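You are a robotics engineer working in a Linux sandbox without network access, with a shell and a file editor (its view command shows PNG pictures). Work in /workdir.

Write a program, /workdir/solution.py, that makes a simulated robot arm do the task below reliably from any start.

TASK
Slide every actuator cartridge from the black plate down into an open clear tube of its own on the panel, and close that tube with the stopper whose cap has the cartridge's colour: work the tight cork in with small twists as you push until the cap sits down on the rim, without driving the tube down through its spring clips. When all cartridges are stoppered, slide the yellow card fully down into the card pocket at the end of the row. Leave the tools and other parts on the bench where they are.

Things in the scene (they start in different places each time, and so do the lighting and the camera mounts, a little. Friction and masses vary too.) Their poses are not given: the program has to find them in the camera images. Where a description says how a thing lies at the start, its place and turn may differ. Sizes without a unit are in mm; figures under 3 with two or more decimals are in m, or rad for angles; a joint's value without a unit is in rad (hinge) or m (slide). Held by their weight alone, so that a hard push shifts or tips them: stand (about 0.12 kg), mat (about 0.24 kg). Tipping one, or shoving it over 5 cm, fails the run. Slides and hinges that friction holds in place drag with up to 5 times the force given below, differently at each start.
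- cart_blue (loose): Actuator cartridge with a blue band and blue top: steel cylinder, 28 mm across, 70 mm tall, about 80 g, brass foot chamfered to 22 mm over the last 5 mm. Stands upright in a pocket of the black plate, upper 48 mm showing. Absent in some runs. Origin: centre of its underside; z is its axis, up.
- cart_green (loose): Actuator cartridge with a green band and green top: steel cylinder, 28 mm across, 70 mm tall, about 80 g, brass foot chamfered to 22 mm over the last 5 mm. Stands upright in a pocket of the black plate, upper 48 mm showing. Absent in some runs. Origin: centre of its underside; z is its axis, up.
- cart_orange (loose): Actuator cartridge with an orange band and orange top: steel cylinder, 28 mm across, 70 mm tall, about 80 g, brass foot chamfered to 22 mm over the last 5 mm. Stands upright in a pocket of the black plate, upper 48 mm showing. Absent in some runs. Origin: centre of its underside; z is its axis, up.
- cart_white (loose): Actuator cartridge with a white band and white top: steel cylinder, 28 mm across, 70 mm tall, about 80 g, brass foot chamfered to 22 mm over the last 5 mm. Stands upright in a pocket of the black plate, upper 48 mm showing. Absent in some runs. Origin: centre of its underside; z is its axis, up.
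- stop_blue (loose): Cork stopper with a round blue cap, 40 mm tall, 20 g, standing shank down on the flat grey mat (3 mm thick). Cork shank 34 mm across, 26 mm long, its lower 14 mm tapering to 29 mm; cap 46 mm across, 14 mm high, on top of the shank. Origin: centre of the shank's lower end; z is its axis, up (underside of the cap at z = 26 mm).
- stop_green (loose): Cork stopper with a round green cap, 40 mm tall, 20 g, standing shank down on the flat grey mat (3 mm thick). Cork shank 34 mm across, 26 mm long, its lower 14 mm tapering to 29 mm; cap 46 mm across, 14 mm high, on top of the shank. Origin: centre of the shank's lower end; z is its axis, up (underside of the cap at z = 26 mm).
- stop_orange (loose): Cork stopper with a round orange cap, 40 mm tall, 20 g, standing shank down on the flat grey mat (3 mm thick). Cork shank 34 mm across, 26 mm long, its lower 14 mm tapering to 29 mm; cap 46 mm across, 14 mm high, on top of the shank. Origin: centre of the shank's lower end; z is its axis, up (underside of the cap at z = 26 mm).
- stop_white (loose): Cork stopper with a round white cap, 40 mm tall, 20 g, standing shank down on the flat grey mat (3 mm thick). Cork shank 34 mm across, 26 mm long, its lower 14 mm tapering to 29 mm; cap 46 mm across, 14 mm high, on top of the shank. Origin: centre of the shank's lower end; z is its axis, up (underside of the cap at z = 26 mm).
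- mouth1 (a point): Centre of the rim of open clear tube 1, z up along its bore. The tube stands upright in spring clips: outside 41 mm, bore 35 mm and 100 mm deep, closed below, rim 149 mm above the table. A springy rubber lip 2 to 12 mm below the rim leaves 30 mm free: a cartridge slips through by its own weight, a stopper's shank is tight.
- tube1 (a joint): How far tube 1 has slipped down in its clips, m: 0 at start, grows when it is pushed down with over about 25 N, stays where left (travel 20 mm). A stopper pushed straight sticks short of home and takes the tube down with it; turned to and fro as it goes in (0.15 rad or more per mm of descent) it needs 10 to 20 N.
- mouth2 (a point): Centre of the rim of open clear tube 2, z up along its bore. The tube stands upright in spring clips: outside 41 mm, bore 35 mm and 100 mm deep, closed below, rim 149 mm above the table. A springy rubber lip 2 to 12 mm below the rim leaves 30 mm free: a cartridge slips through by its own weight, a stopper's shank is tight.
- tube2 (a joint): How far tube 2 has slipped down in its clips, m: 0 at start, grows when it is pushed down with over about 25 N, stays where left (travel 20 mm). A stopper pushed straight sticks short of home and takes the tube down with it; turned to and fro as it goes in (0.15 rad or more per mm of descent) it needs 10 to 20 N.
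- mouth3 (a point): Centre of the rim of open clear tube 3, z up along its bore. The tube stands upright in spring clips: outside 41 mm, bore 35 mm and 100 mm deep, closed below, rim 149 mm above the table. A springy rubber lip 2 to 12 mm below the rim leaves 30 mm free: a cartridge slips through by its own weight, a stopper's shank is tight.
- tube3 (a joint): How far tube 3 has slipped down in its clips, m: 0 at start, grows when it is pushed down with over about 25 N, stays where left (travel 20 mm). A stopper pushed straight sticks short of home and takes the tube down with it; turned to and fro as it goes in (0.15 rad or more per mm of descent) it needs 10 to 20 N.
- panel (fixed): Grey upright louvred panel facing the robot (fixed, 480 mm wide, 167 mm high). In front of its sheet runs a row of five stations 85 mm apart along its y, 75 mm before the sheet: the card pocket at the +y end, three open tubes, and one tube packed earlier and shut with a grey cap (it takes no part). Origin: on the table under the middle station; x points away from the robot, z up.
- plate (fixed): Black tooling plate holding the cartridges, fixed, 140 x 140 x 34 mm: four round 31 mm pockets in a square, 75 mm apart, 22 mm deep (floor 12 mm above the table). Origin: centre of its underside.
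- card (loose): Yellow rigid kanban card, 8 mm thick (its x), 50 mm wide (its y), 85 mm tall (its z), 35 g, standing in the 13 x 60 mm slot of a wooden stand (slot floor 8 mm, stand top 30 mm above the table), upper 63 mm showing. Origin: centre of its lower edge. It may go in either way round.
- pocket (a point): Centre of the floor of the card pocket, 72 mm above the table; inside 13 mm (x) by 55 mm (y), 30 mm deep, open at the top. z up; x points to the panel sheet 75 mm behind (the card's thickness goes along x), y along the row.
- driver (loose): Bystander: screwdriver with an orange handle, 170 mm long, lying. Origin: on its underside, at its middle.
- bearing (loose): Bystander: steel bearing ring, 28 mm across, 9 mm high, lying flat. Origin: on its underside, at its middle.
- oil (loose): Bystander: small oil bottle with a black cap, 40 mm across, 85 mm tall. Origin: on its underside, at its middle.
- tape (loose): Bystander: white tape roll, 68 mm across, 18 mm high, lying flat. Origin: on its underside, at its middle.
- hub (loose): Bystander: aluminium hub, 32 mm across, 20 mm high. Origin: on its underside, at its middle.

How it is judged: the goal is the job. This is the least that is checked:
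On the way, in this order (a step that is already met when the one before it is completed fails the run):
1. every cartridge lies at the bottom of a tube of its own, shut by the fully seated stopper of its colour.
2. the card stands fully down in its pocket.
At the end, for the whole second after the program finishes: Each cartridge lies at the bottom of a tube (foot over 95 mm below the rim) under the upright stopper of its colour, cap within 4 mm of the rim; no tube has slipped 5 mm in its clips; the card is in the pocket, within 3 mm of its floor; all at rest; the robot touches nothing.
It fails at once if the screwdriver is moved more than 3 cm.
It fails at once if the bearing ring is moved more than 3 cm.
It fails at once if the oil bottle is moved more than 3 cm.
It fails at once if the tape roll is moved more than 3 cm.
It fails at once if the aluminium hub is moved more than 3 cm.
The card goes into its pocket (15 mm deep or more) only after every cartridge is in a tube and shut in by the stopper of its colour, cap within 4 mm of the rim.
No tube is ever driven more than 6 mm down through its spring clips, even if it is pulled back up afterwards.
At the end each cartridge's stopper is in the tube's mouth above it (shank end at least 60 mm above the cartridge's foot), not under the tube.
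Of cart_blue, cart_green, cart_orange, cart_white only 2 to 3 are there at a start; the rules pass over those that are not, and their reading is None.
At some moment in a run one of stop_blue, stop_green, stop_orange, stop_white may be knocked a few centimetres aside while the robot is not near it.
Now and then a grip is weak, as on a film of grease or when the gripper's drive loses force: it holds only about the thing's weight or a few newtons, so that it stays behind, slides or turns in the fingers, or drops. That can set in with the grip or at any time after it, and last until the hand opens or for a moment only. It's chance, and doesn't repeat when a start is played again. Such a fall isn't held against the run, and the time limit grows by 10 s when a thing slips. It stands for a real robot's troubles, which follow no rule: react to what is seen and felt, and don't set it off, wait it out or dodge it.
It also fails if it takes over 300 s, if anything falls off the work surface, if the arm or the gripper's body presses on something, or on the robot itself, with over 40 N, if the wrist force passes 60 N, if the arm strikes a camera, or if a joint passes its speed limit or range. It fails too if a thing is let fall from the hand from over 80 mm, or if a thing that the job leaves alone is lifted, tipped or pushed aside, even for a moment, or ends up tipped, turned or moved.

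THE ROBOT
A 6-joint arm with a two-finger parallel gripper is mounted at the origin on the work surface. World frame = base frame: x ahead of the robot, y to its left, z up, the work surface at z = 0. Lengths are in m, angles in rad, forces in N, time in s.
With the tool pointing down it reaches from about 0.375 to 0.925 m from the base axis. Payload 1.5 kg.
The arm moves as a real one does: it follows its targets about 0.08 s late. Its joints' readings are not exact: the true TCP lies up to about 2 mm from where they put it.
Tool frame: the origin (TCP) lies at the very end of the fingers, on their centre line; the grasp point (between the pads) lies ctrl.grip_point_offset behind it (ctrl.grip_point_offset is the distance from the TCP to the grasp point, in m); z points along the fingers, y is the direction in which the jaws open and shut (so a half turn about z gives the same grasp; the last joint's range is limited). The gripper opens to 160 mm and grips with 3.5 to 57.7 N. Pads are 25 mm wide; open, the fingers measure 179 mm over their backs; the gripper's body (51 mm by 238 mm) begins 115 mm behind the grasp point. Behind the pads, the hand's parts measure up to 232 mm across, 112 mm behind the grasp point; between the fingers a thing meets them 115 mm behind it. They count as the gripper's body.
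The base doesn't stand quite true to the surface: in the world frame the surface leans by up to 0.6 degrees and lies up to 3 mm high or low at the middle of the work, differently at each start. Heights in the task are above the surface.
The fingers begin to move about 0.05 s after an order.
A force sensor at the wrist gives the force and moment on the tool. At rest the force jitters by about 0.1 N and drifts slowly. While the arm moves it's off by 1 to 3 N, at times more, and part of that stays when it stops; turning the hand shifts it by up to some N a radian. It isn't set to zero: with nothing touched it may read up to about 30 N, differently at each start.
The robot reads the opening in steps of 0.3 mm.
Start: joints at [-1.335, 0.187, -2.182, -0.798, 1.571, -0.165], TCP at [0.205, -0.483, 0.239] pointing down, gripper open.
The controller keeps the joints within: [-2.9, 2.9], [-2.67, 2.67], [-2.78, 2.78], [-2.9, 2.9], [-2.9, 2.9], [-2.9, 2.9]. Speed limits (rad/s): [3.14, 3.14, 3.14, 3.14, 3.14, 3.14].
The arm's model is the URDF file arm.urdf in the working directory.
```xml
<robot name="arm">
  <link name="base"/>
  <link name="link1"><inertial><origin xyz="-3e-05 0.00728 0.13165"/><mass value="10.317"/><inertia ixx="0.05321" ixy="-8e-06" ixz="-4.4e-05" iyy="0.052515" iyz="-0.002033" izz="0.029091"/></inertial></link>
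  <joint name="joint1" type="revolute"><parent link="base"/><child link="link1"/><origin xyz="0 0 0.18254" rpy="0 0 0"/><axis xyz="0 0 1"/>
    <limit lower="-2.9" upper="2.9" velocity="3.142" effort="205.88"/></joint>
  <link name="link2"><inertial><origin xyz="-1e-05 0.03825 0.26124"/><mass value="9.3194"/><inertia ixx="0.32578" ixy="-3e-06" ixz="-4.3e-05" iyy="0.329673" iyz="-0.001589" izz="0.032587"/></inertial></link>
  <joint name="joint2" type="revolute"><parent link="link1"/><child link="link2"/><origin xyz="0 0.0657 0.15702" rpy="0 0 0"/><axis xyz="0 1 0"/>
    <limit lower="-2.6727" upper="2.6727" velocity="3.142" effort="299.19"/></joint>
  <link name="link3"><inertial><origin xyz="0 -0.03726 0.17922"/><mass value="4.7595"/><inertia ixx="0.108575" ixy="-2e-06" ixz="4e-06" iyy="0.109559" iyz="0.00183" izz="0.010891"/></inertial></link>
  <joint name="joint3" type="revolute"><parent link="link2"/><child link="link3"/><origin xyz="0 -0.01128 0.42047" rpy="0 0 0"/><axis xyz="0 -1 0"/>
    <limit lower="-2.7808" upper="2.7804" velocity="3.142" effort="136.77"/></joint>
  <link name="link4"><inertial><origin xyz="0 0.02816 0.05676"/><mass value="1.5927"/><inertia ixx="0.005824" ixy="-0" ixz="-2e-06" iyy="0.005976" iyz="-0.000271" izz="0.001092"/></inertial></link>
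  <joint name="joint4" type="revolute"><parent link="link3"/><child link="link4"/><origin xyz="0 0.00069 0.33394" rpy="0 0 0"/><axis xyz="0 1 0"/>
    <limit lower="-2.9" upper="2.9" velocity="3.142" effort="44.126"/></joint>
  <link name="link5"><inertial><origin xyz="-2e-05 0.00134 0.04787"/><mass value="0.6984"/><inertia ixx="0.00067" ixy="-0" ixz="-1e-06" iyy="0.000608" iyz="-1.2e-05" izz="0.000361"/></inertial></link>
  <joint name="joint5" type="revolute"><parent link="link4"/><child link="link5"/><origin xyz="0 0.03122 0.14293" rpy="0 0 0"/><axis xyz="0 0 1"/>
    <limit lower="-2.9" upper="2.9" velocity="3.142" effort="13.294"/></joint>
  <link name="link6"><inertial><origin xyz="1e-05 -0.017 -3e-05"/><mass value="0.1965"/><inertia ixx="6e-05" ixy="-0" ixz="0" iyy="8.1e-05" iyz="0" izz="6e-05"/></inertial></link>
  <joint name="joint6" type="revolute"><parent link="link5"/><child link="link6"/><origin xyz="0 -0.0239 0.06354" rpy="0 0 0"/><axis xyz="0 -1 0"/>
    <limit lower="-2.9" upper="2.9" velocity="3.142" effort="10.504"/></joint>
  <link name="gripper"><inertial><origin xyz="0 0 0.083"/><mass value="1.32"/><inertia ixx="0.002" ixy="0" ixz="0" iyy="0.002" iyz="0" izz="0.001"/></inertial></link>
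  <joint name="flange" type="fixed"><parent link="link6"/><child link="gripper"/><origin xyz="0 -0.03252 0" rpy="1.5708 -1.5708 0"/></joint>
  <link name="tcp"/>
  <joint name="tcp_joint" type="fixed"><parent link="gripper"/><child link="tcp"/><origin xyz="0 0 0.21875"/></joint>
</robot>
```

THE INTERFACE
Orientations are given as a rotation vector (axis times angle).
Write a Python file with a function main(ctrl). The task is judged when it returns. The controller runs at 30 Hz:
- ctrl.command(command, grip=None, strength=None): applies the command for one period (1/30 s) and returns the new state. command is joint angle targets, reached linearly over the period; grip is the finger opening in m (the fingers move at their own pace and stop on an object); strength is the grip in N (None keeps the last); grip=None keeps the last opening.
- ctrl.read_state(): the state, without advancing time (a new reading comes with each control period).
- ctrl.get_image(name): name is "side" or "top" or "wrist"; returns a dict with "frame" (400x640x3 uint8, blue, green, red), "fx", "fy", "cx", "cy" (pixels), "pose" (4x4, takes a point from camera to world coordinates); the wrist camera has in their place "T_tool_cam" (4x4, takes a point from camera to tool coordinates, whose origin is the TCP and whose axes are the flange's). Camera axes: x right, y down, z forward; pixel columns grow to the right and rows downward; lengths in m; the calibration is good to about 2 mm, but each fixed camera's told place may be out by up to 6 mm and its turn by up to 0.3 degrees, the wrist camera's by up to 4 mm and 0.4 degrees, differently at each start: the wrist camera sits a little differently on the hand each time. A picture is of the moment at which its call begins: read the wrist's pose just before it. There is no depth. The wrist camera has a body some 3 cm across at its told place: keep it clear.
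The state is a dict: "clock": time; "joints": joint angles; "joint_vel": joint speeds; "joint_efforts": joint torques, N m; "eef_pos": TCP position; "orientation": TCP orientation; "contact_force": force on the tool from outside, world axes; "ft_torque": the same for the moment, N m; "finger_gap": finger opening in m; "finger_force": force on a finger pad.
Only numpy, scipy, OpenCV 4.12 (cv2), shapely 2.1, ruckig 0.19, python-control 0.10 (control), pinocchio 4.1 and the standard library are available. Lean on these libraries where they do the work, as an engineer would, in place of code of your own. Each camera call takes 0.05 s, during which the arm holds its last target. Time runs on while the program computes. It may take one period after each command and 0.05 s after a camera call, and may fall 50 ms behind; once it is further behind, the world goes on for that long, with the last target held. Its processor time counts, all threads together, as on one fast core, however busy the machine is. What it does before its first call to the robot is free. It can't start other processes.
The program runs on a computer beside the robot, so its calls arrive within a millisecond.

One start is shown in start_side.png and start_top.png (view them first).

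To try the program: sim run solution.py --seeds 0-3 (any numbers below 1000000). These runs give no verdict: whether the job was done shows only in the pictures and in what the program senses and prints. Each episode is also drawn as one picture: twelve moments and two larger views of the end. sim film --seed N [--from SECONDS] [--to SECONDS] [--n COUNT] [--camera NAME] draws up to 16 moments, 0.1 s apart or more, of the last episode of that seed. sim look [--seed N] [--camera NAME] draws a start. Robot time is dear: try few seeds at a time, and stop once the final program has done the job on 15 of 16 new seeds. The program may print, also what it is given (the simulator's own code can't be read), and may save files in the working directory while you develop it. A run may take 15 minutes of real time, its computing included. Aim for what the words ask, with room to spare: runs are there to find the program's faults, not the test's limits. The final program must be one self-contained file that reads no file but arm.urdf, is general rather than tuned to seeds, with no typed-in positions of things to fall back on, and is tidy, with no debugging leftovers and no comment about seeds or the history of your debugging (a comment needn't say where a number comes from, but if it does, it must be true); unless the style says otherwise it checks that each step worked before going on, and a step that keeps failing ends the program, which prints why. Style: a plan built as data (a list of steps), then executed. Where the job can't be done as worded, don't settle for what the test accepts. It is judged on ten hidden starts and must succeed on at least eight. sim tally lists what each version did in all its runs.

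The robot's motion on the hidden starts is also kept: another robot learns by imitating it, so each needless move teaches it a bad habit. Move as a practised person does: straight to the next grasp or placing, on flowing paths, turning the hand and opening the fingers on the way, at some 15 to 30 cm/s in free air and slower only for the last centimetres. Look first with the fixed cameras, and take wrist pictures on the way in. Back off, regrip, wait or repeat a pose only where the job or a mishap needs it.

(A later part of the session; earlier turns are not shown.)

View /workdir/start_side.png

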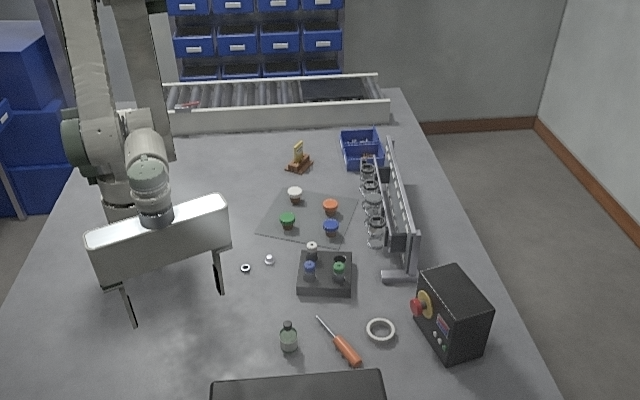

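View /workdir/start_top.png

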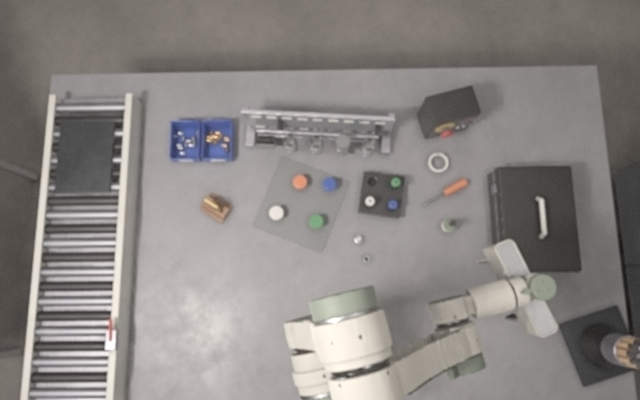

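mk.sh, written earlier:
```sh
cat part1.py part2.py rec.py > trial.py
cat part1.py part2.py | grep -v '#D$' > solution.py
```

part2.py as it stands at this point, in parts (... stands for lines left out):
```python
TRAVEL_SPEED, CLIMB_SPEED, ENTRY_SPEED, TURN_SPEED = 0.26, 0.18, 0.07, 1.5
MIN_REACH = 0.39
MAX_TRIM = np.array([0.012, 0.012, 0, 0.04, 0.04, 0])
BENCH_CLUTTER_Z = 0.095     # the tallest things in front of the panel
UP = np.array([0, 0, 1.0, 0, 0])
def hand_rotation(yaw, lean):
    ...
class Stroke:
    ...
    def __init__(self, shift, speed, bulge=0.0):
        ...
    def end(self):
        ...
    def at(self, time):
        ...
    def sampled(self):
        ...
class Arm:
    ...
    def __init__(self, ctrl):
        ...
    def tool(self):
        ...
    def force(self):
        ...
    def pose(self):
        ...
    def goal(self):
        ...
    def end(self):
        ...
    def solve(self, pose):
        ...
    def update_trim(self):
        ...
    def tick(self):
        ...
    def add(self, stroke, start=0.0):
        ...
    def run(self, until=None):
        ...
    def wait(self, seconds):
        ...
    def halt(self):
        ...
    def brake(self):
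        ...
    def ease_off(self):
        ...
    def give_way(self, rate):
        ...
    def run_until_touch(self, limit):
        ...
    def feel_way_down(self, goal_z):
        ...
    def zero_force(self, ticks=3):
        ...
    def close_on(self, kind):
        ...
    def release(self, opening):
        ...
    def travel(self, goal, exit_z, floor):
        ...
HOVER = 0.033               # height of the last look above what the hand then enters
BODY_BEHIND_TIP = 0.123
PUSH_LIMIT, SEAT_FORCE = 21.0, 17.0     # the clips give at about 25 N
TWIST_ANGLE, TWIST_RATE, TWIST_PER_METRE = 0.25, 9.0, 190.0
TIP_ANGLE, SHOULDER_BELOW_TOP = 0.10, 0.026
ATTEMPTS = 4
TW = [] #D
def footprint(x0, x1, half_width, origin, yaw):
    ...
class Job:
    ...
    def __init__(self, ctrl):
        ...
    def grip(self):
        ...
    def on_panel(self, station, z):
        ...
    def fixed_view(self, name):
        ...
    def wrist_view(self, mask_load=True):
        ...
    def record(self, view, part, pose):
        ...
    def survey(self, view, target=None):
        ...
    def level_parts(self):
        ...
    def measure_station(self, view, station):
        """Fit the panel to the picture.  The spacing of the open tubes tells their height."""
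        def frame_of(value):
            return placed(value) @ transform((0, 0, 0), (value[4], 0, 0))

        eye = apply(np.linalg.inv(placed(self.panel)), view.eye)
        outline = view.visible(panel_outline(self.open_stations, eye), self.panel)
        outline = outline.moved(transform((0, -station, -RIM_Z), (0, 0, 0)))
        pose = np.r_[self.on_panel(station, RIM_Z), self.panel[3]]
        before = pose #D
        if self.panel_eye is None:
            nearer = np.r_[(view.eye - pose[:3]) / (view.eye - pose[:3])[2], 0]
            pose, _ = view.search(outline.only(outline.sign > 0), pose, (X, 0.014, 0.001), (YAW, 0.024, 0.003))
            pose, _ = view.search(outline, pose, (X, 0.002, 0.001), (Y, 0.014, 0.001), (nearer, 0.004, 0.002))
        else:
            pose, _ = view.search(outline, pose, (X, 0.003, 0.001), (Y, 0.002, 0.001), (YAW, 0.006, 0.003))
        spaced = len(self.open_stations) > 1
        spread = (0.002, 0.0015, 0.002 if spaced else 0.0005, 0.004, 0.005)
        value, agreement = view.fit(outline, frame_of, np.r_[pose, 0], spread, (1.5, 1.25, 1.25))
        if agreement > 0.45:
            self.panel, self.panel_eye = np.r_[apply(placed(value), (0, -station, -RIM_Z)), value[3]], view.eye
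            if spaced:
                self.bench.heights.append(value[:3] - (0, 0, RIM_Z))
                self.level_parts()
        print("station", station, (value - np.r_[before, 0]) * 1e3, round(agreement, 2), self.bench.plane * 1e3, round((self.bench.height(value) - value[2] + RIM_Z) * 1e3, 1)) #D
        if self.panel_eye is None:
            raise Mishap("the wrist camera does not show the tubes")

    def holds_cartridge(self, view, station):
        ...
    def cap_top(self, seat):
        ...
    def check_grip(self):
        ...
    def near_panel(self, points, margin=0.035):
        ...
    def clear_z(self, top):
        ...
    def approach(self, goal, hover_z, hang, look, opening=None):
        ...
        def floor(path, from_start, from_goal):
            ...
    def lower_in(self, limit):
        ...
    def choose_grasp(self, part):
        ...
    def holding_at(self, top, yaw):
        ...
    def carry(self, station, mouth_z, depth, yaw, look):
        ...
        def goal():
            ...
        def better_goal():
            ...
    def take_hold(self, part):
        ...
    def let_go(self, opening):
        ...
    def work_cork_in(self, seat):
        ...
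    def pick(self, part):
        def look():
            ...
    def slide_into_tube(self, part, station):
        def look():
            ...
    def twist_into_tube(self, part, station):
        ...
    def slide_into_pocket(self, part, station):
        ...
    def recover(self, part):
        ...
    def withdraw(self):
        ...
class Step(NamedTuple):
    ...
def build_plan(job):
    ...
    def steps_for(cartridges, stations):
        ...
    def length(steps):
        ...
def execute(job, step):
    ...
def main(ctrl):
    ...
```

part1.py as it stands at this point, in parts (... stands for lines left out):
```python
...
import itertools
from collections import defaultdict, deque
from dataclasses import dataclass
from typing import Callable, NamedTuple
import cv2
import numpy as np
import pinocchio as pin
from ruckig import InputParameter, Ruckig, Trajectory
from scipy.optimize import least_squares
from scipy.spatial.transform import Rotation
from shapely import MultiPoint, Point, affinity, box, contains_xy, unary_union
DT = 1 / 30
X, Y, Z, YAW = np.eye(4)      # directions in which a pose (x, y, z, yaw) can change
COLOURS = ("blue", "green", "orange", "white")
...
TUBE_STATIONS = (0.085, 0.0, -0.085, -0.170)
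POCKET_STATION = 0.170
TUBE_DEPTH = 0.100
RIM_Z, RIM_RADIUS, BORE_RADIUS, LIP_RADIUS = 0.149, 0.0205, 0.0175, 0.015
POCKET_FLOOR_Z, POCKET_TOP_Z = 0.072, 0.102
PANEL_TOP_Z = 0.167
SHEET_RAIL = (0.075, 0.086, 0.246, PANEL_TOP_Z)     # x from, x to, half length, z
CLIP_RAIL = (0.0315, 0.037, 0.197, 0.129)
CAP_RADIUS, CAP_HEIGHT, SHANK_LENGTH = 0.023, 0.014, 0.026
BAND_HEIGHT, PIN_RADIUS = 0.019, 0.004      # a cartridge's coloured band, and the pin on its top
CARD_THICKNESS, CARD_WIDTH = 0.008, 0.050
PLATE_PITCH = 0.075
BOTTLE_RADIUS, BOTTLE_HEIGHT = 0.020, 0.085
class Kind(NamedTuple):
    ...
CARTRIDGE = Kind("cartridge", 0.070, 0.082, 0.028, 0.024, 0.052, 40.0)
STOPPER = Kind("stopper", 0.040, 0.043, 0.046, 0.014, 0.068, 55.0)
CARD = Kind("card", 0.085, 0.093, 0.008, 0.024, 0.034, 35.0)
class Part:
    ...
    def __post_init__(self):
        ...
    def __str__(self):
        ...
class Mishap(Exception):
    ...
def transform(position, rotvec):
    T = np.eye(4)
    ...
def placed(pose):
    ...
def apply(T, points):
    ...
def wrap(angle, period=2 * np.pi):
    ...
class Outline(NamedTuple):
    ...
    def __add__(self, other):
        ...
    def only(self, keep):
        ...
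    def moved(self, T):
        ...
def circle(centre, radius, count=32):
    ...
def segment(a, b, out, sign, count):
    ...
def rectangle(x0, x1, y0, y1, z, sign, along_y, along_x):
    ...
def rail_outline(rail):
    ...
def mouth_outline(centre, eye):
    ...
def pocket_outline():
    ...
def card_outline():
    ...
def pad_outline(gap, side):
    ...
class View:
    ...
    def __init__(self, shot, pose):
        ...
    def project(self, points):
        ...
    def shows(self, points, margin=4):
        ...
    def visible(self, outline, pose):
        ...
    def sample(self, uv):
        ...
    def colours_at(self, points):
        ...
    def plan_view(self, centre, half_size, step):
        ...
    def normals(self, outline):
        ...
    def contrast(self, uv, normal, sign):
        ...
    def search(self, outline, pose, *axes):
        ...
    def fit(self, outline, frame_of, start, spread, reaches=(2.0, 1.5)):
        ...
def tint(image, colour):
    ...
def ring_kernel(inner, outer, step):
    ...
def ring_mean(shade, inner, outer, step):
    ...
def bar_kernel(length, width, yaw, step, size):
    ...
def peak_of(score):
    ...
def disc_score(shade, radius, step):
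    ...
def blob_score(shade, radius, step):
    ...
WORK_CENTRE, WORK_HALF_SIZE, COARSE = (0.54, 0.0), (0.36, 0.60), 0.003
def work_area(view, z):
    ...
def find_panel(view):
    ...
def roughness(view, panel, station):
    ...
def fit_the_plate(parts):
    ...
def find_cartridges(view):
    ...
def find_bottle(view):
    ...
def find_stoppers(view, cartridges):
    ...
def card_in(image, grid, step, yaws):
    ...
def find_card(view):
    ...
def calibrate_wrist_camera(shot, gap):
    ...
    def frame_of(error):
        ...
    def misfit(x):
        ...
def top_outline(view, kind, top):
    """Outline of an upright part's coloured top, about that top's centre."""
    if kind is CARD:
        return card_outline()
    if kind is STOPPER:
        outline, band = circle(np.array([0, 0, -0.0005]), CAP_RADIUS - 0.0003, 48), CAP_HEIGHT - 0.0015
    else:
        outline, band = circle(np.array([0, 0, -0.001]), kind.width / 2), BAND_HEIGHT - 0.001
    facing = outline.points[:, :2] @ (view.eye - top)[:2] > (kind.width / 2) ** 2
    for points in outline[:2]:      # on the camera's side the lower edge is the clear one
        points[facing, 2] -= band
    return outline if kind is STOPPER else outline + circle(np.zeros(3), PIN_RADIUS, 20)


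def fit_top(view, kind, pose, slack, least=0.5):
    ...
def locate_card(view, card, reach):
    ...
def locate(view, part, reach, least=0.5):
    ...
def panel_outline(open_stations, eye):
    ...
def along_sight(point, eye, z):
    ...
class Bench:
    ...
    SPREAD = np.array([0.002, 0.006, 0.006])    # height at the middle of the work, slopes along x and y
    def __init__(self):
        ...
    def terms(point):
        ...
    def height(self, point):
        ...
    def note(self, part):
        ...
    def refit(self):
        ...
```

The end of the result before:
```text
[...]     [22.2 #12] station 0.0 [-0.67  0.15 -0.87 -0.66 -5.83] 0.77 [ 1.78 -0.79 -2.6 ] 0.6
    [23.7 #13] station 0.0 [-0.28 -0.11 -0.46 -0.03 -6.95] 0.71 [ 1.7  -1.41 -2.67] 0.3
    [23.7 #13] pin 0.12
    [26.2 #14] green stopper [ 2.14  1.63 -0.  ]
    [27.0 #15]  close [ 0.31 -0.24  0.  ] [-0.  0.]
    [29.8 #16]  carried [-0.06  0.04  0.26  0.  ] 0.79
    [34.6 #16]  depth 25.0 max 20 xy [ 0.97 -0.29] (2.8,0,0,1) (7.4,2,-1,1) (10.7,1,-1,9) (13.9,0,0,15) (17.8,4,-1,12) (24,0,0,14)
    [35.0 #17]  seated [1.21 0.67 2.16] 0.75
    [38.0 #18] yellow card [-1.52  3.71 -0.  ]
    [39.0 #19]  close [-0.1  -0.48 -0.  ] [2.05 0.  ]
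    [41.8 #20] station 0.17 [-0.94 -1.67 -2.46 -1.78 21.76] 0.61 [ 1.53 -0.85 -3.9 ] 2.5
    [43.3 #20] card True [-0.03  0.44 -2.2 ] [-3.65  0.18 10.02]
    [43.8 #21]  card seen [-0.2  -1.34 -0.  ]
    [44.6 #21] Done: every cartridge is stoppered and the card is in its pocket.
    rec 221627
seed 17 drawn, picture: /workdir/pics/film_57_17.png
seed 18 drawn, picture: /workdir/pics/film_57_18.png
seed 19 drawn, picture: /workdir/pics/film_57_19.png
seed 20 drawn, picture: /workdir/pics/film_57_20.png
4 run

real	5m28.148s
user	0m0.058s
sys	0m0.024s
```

```bash
cd /workdir && cat > ff.py <<'E'
import pickle,glob,numpy as np,sys
for f in sorted(glob.glob('/workdir/runs/*.pkl')):
    S,log=pickle.load(open(f,'rb')); ff=np.array([l[2]['finger_force'] for l in log]); gap=np.array([l[2]['finger_gap'] for l in log]); g=np.array([l[1] if l[1] is not None else 1 for l in log])
    idx=np.flatnonzero(np.diff((g==0).astype(int)))
    for a,b in zip(idx[::2],idx[1::2]):
        w=np.flatnonzero(ff[a+15:b]<30)+a+15
        if len(w): print(f[-10:],f"grip {log[a][2]['clock']:.1f}-{log[b][2]['clock']:.1f} low {log[w[0]][2]['clock']:.1f}-{log[w[-1]][2]['clock']:.1f} n={len(w)}",ff[w[0]-2:w[-1]+3].round()[:40],(gap[w]*1e3).round(1)[:5])
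E
python3 ff.py
```

View /workdir/pics/film_57_18.png

```text
199657.pkl grip 27.3-34.8 low 27.8-31.0 n=96 [25. 22. 21. 21. 21. 21. 21. 21. 21. 21. 21. 21. 21. 21. 21. 21. 21. 21.
 21. 21. 21. 21. 21. 21. 21. 21. 21. 21. 21. 21. 21. 21. 21. 21. 21. 21.
 21. 21. 21. 21.] [45. 45. 45. 45. 45.]
205939.pkl grip 28.4-36.4 low 29.0-32.0 n=89 [33. 30. 29. 29. 29. 29. 29. 29. 29. 29. 29. 29. 29. 29. 29. 29. 29. 29.
 29. 29. 29. 29. 29. 29. 29. 29. 29. 29. 29. 29. 29. 29. 29. 29. 29. 29.
 29. 29. 29. 29.] [45. 45. 45. 45. 45.]
205939.pkl grip 46.8-54.7 low 47.3-50.6 n=97 [10.  4.  3.  3.  3.  3.  3.  3.  3.  3.  3.  3.  3.  3.  3.  3.  3.  3.
  3.  3.  3.  3.  3.  3.  3.  3.  3.  3.  3.  3.  3.  3.  3.  3.  3.  3.
  3.  3.  3.  3.] [45.4 45.4 45.4 45.4 45.4]
207869.pkl grip 4.1-7.2 low 4.6-4.7 n=2 [22. 11.  9.  9. 40. 40.] [27.6 27.6]
221627.pkl grip 2.9-6.2 low 4.5-4.6 n=4 [40. 40. 30. 10.  6.  6. 40. 40.] [27.3 27.6 28.  28. ]
221627.pkl grip 38.9-43.5 low 40.2-43.3 n=92 [35. 35. 26.  8.  5.  4.  4.  4.  4.  4.  4.  4.  4.  4.  4.  4.  4.  4.
  4.  4.  4.  4.  4.  4.  4.  4.  4.  4.  4.  4.  4.  4.  4.  4.  4.  4.
  4.  4.  4.  4.] [7.8 7.8 7.8 7.8 7.8]
222678.pkl grip 25.0-32.5 low 25.6-28.7 n=93 [8. 8. 8. 8. 8. 8. 8. 8. 8. 8. 8. 8. 8. 8. 8. 8. 8. 8. 8. 8. 8. 8. 8. 8.
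 8. 8. 8. 8. 8. 8. 8. 8. 8. 8. 8. 8. 8. 8. 8. 8.] [45.4 45.4 45.4 45.4 45.4]
223316.pkl grip 9.2-16.6 low 9.8-12.8 n=89 [23. 10.  8.  8.  8.  8.  8.  8.  8.  8.  8.  8.  8.  8.  8.  8.  8.  8.
  8.  8.  8.  8.  8.  8.  8.  8.  8.  8.  8.  8.  8.  8.  8.  8.  8.  8.
  8.  8.  8.  8.] [45.4 45.4 45.4 45.4 45.4]
223316.pkl grip 19.8-24.0 low 20.4-24.0 n=107 [19. 13. 12. 12. 12. 12. 12. 12. 12. 12. 12. 12. 12. 12. 12. 12. 12. 12.
 12. 12. 12. 12. 12. 12. 12. 12. 12. 12. 12. 12. 12. 12. 12. 12. 12. 12.
 12. 12. 12. 12.] [27.6 27.6 27.6 27.6 27.6]
247506.pkl grip 25.6-33.8 low 28.1-28.2 n=3 [55. 55.  4.  2.  2. 55. 55.] [45.4 45.4 45.4]
247506.pkl grip 42.4-49.7 low 44.7-44.8 n=4 [55. 41. 13.  4.  2.  2. 55. 55.] [45.4 45.4 45.4 45.4]
```

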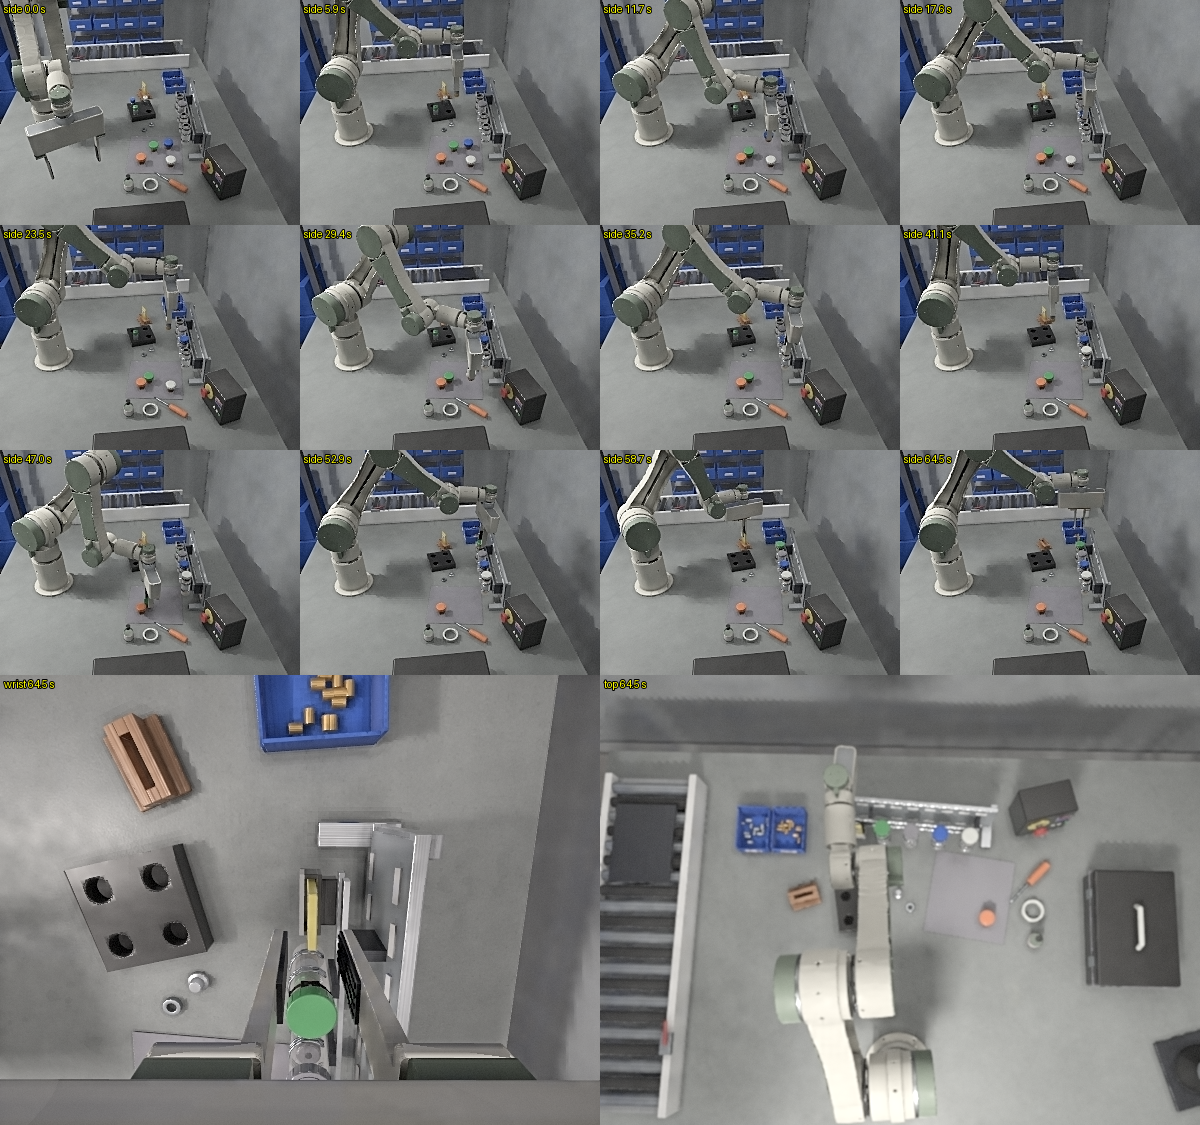

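```bash
cd /workdir && python3 - <<'E'
a=open('part1.py').read(); b=open('part2.py').read()
b=b.replace("spread = (0.002, 0.0015, 0.002 if spaced else 0.0005, 0.004, 0.005)","spread = (0.002, 0.0015, 0.002 if spaced else 1e-6, 0.004, 0.005 if spaced else 1e-6)")
a=a.replace("CAP_RADIUS - 0.0003, 48","CAP_RADIUS - 0.0001, 48")
open('part1.py','w').write(a); open('part2.py','w').write(b)
r=open('rec.py').read()
r=r.replace('''        k = int(''','''        ff = np.array([l[2]["finger_force"] for l in log]); g = np.array([l[1] == 0 for l in log]); idx = np.flatnonzero(np.diff(g.astype(int)))
        for a, b in zip(idx[::2], idx[1::2]):
            w = np.flatnonzero(ff[a+18:b] < 30) + a + 18
            if len(w): builtins.print(f"weak: gap {log[w[0]][2]['finger_gap']*1e3:.0f} at {log[w[0]][2]['clock']:.1f}-{log[w[-1]][2]['clock']:.1f} to {ff[w].min():.0f} N")
        k = int(''')
open('rec.py','w').write(r)
E
sh mk.sh; cp trial.py trial_a.py; sim run trial_a.py --seeds 40-47 > b1.txt 2>&1; grep -E "^seed.*ran|peaks|touch|felt|weak|attempt|Stopped|Done|rec |proud|seated|depth|carried|card " b1.txt | cut -c1-110
```

```text
seed 40: ran (62.98 s, 0.21 s of it while the program computed)
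  peaks (forces smoothed over 0.04 s; joint_speed as a share of its limit): {'wrist_N': 23.13, 'joint_speed': 
    [13.1 #8]  carried [0.2  0.45 1.08 0.  ] 0.7
    [18.4 #8]  depth 30.1 max 22 xy [-0.7  0. ] (2.6,1,0,1) (6.6,3,-2,5) (12.9,0,1,4) (16.9,-3,1,11) (19.7,-2,
    [18.9 #9]  seated [-1.19  0.38 -3.42] 0.79
    [30.0 #16]  carried [-0.03 -0.01 -0.01  0.  ] 0.76
    [35.5 #16]  depth 30.3 max 22 xy [ 0.03 -0.47] (2.6,0,0,0) (8.7,0,0,1) (12.8,1,-1,2) (16.2,-2,0,10) (19.5,
    [36.0 #17]  seated [-0.54  0.87 -0.66] 0.81
    [47.0 #24]  carried [ 1.7  -0.06  2.77 -0.  ] 0.89
    [52.3 #24]  depth 29.7 max 20 xy [-1.19  0.27] (2.6,0,0,1) (6.9,-2,-2,7) (13.1,-2,0,5) (16.2,-3,2,11) (19.
    [52.7 #25]  seated [-0.18 -0.13 -1.23] 0.83
    [55.4 #26] yellow card [ 0.95  6.27 -0.  ]
    [60.3 #28] card True [0.16 0.14 0.46] [-0.12 -0.15  3.08]
    [60.8 #29]  card seen [0.1  0.43 0.  ]
    [61.6 #29] Done: every cartridge is stoppered and the card is in its pocket.
    weak: gap 45 at 28.6-32.2 to 20 N
    rec 228274
seed 41: ran (63.68 s, 0.18 s of it while the program computed)
  peaks (forces smoothed over 0.04 s; joint_speed as a share of its limit): {'wrist_N': 19.07, 'joint_speed': 
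    [12.8 #8]  carried [-0.4  -0.12 -0.97  0.  ] 0.86
    [17.5 #8]  depth 25.1 max 20 xy [0.76 0.28] (2.9,0,1,1) (7.4,2,1,2) (10.6,1,2,9) (13.6,1,1,13) (17.7,3,1,1
    [17.9 #9]  seated [-0.57  0.55 -1.68] 0.96
    [23.0 #12]  touch 32.02168975272818 [-2.29  1.02  5.22]
    [24.3 #12]  felt [-1.31 -0.61]
    [30.7 #16]  carried [-0.06  0.15  0.77  0.  ] 0.82
    [35.5 #16]  depth 25.3 max 19 xy [ 0.73 -0.49] (2.8,1,0,0) (7.5,2,0,1) (10.6,1,1,8) (13.8,-1,1,16) (17.5,2
    [36.0 #17]  seated [0.3  0.12 1.55] 0.79
    [47.4 #24]  carried [-0.04  0.05 -0.9   0.  ] 0.87
    [52.3 #24]  depth 26.6 max 18 xy [ 0.31 -0.22] (2.6,1,0,1) (8,1,-1,0) (11.6,-1,0,8) (14.5,-1,0,13) (17.1,-
    [52.8 #25]  seated [-1.02 -0.82 -2.77] 0.85
    [55.7 #26] yellow card [-1.53  4.09 -0.  ]
    [61.0 #28] card True [0.05 0.55 0.87] [0.7  0.44 3.39]
    [61.5 #29]  card seen [0.02 0.85 0.  ]
    [62.3 #29] Done: every cartridge is stoppered and the card is in its pocket.
    rec 194828
seed 42: ran (45.38 s, 0.11 s of it while the program computed)
  peaks (forces smoothed over 0.04 s; joint_speed as a share of its limit): {'wrist_N': 20.65, 'joint_speed': 
    [8.5 #6] The orange stopper, attempt 1: it is not where it was.
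    [9.2 #7] The orange stopper, attempt 2: it is not where it was.
    [12.9 #10]  carried [ 0.08 -0.28  0.17  0.  ] 0.9
    [18.2 #10]  depth 28.0 max 20 xy [-0.14 -0.4 ] (2.6,0,0,1) (8.2,2,-1,0) (12.1,-1,-1,5) (15.1,-3,-1,12) (18
    [18.7 #11]  seated [-0.54  0.16 -2.72] 0.94
    [30.4 #18]  carried [-0.14 -0.68 -0.65  0.  ] 0.85
    [35.6 #18]  depth 27.1 max 23 xy [-0.18 -0.23] (2.6,0,0,0) (8.3,1,-1,1) (12,-3,-2,8) (14.9,-1,-1,13) (17.5
    [36.1 #19]  seated [-0.59 -0.59 -2.49] 0.79
    [37.9 #20] yellow card [-1.58 -1.64 -0.  ]
    [42.7 #22] card True [ 0.56  0.28 -0.94] [-1.81 -0.13  6.72]
    [43.2 #23]  card seen [ 0.68 -0.25 -0.  ]
    [44.0 #23] Done: every cartridge is stoppered and the card is in its pocket.
    weak: gap 27 at 4.6-6.1 to 13 N
    rec 210320
seed 43: ran (66.84 s, 0.24 s of it while the program computed)
  peaks (forces smoothed over 0.04 s; joint_speed as a share of its limit): {'wrist_N': 21.74, 'joint_speed': 
    [13.7 #8]  carried [ 0.23  0.2   0.83 -0.  ] 0.82
    [19.0 #8]  depth 29.8 max 20 xy [-1.25 -0.09] (2.6,0,0,1) (8.4,2,0,1) (12.1,-2,-1,6) (15,-2,0,11) (17.8,-3
    [19.5 #9]  seated [-0.41 -0.2  -0.75] 0.94
    [31.6 #16]  carried [-0.06  0.15  0.07  0.  ] 0.92
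    [36.9 #16]  depth 27.6 max 21 xy [ 0.13 -0.29] (2.7,0,0,0) (8.3,2,-1,1) (11.9,-1,0,6) (14.8,-2,0,12) (17.7
    [37.3 #17]  seated [ 0.53 -0.36  0.45] 0.83
    [43.6 #20]  touch 31.271425281597487 [-3.29  0.63 10.02]
    [45.0 #20]  felt [-1.35  0.89]
    [51.1 #24]  carried [0.15 0.25 1.7  0.  ] 0.92
    [56.1 #24]  depth 27.0 max 21 xy [0.79 0.2 ] (2.5,0,0,0) (8.1,2,1,0) (11.8,-1,1,6) (14.9,0,1,12) (17.6,-2,
    [56.5 #25]  seated [0.5  0.39 1.39] 0.81
    [59.1 #26] yellow card [ 0.46  2.85 -0.  ]
    [64.2 #28] card True [-0.13  0.01 -0.55] [ 0.16 -0.15  4.  ]
    [64.7 #29]  card seen [0.02 0.62 0.  ]
    [65.5 #29] Done: every cartridge is stoppered and the card is in its pocket.
    weak: gap 45 at 18.5-18.5 to 23 N
    rec 228475
seed 44: ran (65.09 s, 0.23 s of it while the program computed)
  peaks (forces smoothed over 0.04 s; joint_speed as a share of its limit): {'wrist_N': 19.59, 'joint_speed': 
    [12.5 #8]  carried [0.18 0.19 0.78 0.  ] 0.84
    [17.8 #8]  depth 27.2 max 21 xy [ 0.56 -0.01] (2.8,0,0,0) (8.2,2,0,1) (11.6,-1,0,7) (14.7,-2,1,14) (17.3,-
    [18.2 #9]  seated [-0.18  0.28 -0.36] 0.81
    [30.3 #16]  carried [-0.32  0.14 -0.4   0.  ] 0.84
    [35.2 #16]  depth 25.9 max 20 xy [0.78 0.19] (2.8,0,0,1) (7.7,2,1,1) (11,1,2,8) (13.8,1,1,13) (16.4,-2,0,2
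    [35.6 #17]  seated [ 0.41  0.13 -0.31] 0.71
    [41.7 #20]  touch 29.881057567765822 [-0.07  1.78  5.02]
    [43.2 #20]  felt [-1.19  1.27]
    [49.7 #24]  carried [-0.26  0.04 -0.81  0.  ] 0.92
    [54.6 #24]  depth 25.1 max 20 xy [ 0.46 -0.01] (2.7,0,0,1) (7.6,2,1,1) (10.6,1,1,8) (13.5,1,0,12) (17.3,4,
    [55.0 #25]  seated [-0.39 -0.16 -1.15] 0.85
    [57.6 #26] yellow card [-0.78  3.88 -0.  ]
    [62.5 #28] card True [0.8  0.56 2.35] [-0.55 -0.3   3.5 ]
    [62.9 #29]  card seen [ 0.23 -0.38 -0.  ]
    [63.7 #29] Done: every cartridge is stoppered and the card is in its pocket.
    weak: gap 28 at 39.3-41.6 to 10 N
    rec 219409
seed 45: ran (66.45 s, 0.22 s of it while the program computed)
  peaks (forces smoothed over 0.04 s; joint_speed as a share of its limit): {'wrist_N': 25.09, 'joint_speed': 
    [13.6 #8]  carried [-0.   -0.72 -1.86  0.  ] 0.63
    [20.0 #8]  depth 28.8 max 24 xy [ 0.73 -0.06] (2.6,0,0,1) (7,1,-1,4) (12.9,-1,-1,4) (16.5,-2,0,11) (19.7,0
    [20.4 #9]  seated [ 0.13 -0.27  0.18] 0.69
    [33.5 #16]  carried [0.16 0.12 0.39 0.  ] 0.61
    [38.7 #16]  depth 27.3 max 25 xy [-0.31 -0.7 ] (3.7,0,-1,0) (8.6,1,-1,1) (11.9,-2,-1,6) (14.9,-2,0,12) (17
    [39.2 #17]  seated [-4.76 -1.02 -9.25] 0.69
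    [50.7 #24]  carried [-0.03  0.25  0.29 -0.  ] 0.79
    [55.7 #24]  depth 27.5 max 22 xy [ 0.5 -0.2] (2.7,0,0,0) (8.2,2,1,1) (12.1,-1,0,7) (15.3,-2,0,13) (18,-3,1
    [56.2 #25]  seated [-0.56  0.1  -1.61] 0.88
    [58.9 #26] yellow card [0.59 0.55 0.  ]
    [63.8 #28] card True [0.16 0.2  1.05] [-1.57  0.01  6.33]
    [64.3 #29]  card seen [ 0.13 -0.29 -0.  ]
    [65.1 #29] Done: every cartridge is stoppered and the card is in its pocket.
    weak: gap 28 at 5.6-8.7 to 11 N
    weak: gap 45 at 12.2-15.1 to 14 N
    weak: gap 28 at 24.6-27.5 to 8 N
    rec 214109
seed 46: ran (47.05 s, 0.15 s of it while the program computed)
  peaks (forces smoothed over 0.04 s; joint_speed as a share of its limit): {'wrist_N': 20.18, 'joint_speed': 
    [13.4 #8]  carried [ 0.9   0.15  2.   -0.  ] 0.71
    [18.7 #8]  depth 29.5 max 20 xy [-0.44 -0.22] (2.5,0,0,0) (9.1,0,0,0) (13,-3,-1,5) (15.5,-2,0,10) (18.4,-1
    [19.2 #9]  seated [ 1.08 -0.7   1.1 ] 0.73
    [31.1 #16]  carried [ 1.07  0.05  2.65 -0.  ] 0.82
    [36.7 #16]  depth 29.8 max 22 xy [-0.77 -0.48] (2.6,0,0,0) (9,0,0,0) (13.2,-3,-1,4) (15.8,-2,-1,8) (18.7,0
    [37.1 #17]  seated [-0.52  0.35 -1.12] 0.79
    [39.5 #18] yellow card [-1.87  3.53 -0.  ]
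    [44.4 #20] card True [0.44 0.53 1.38] [-0.39 -0.54  3.95]
    [44.9 #21]  card seen [ 0.57  0.25 -0.  ]
    [45.7 #21] Done: every cartridge is stoppered and the card is in its pocket.
    rec 218763
seed 47: ran (45.7 s, 0.17 s of it while the program computed)
  peaks (forces smoothed over 0.04 s; joint_speed as a share of its limit): {'wrist_N': 20.33, 'joint_speed': 
    [13.0 #8]  carried [ 0.27 -0.07  0.54 -0.  ] 0.89
    [18.1 #8]  depth 28.4 max 21 xy [-0.36 -0.23] (2.6,1,0,0) (8.6,2,0,0) (12.5,-2,0,6) (15.5,-2,1,12) (18.4,-
    [18.6 #9]  seated [-1.29  0.63 -3.92] 0.81
    [30.1 #16]  carried [ 0.72  0.17  1.64 -0.  ] 0.84
    [35.4 #16]  depth 28.7 max 21 xy [-0.63 -0.14] (2.6,0,0,1) (8.7,1,0,1) (12.7,-2,0,5) (15.6,-2,0,11) (18.7,
    [35.8 #17]  seated [-1.13  0.77 -3.36] 0.88
    [38.2 #18] yellow card [-0.51 -1.24 -0.  ]
    [43.1 #20] card True [ 0.12 -0.03 -0.89] [-0.65  0.64  3.  ]
    [43.6 #21]  card seen [ 1.6   0.09 -0.  ]
    [44.4 #21] Done: every cartridge is stoppered and the card is in its pocket.
    rec 236368
```

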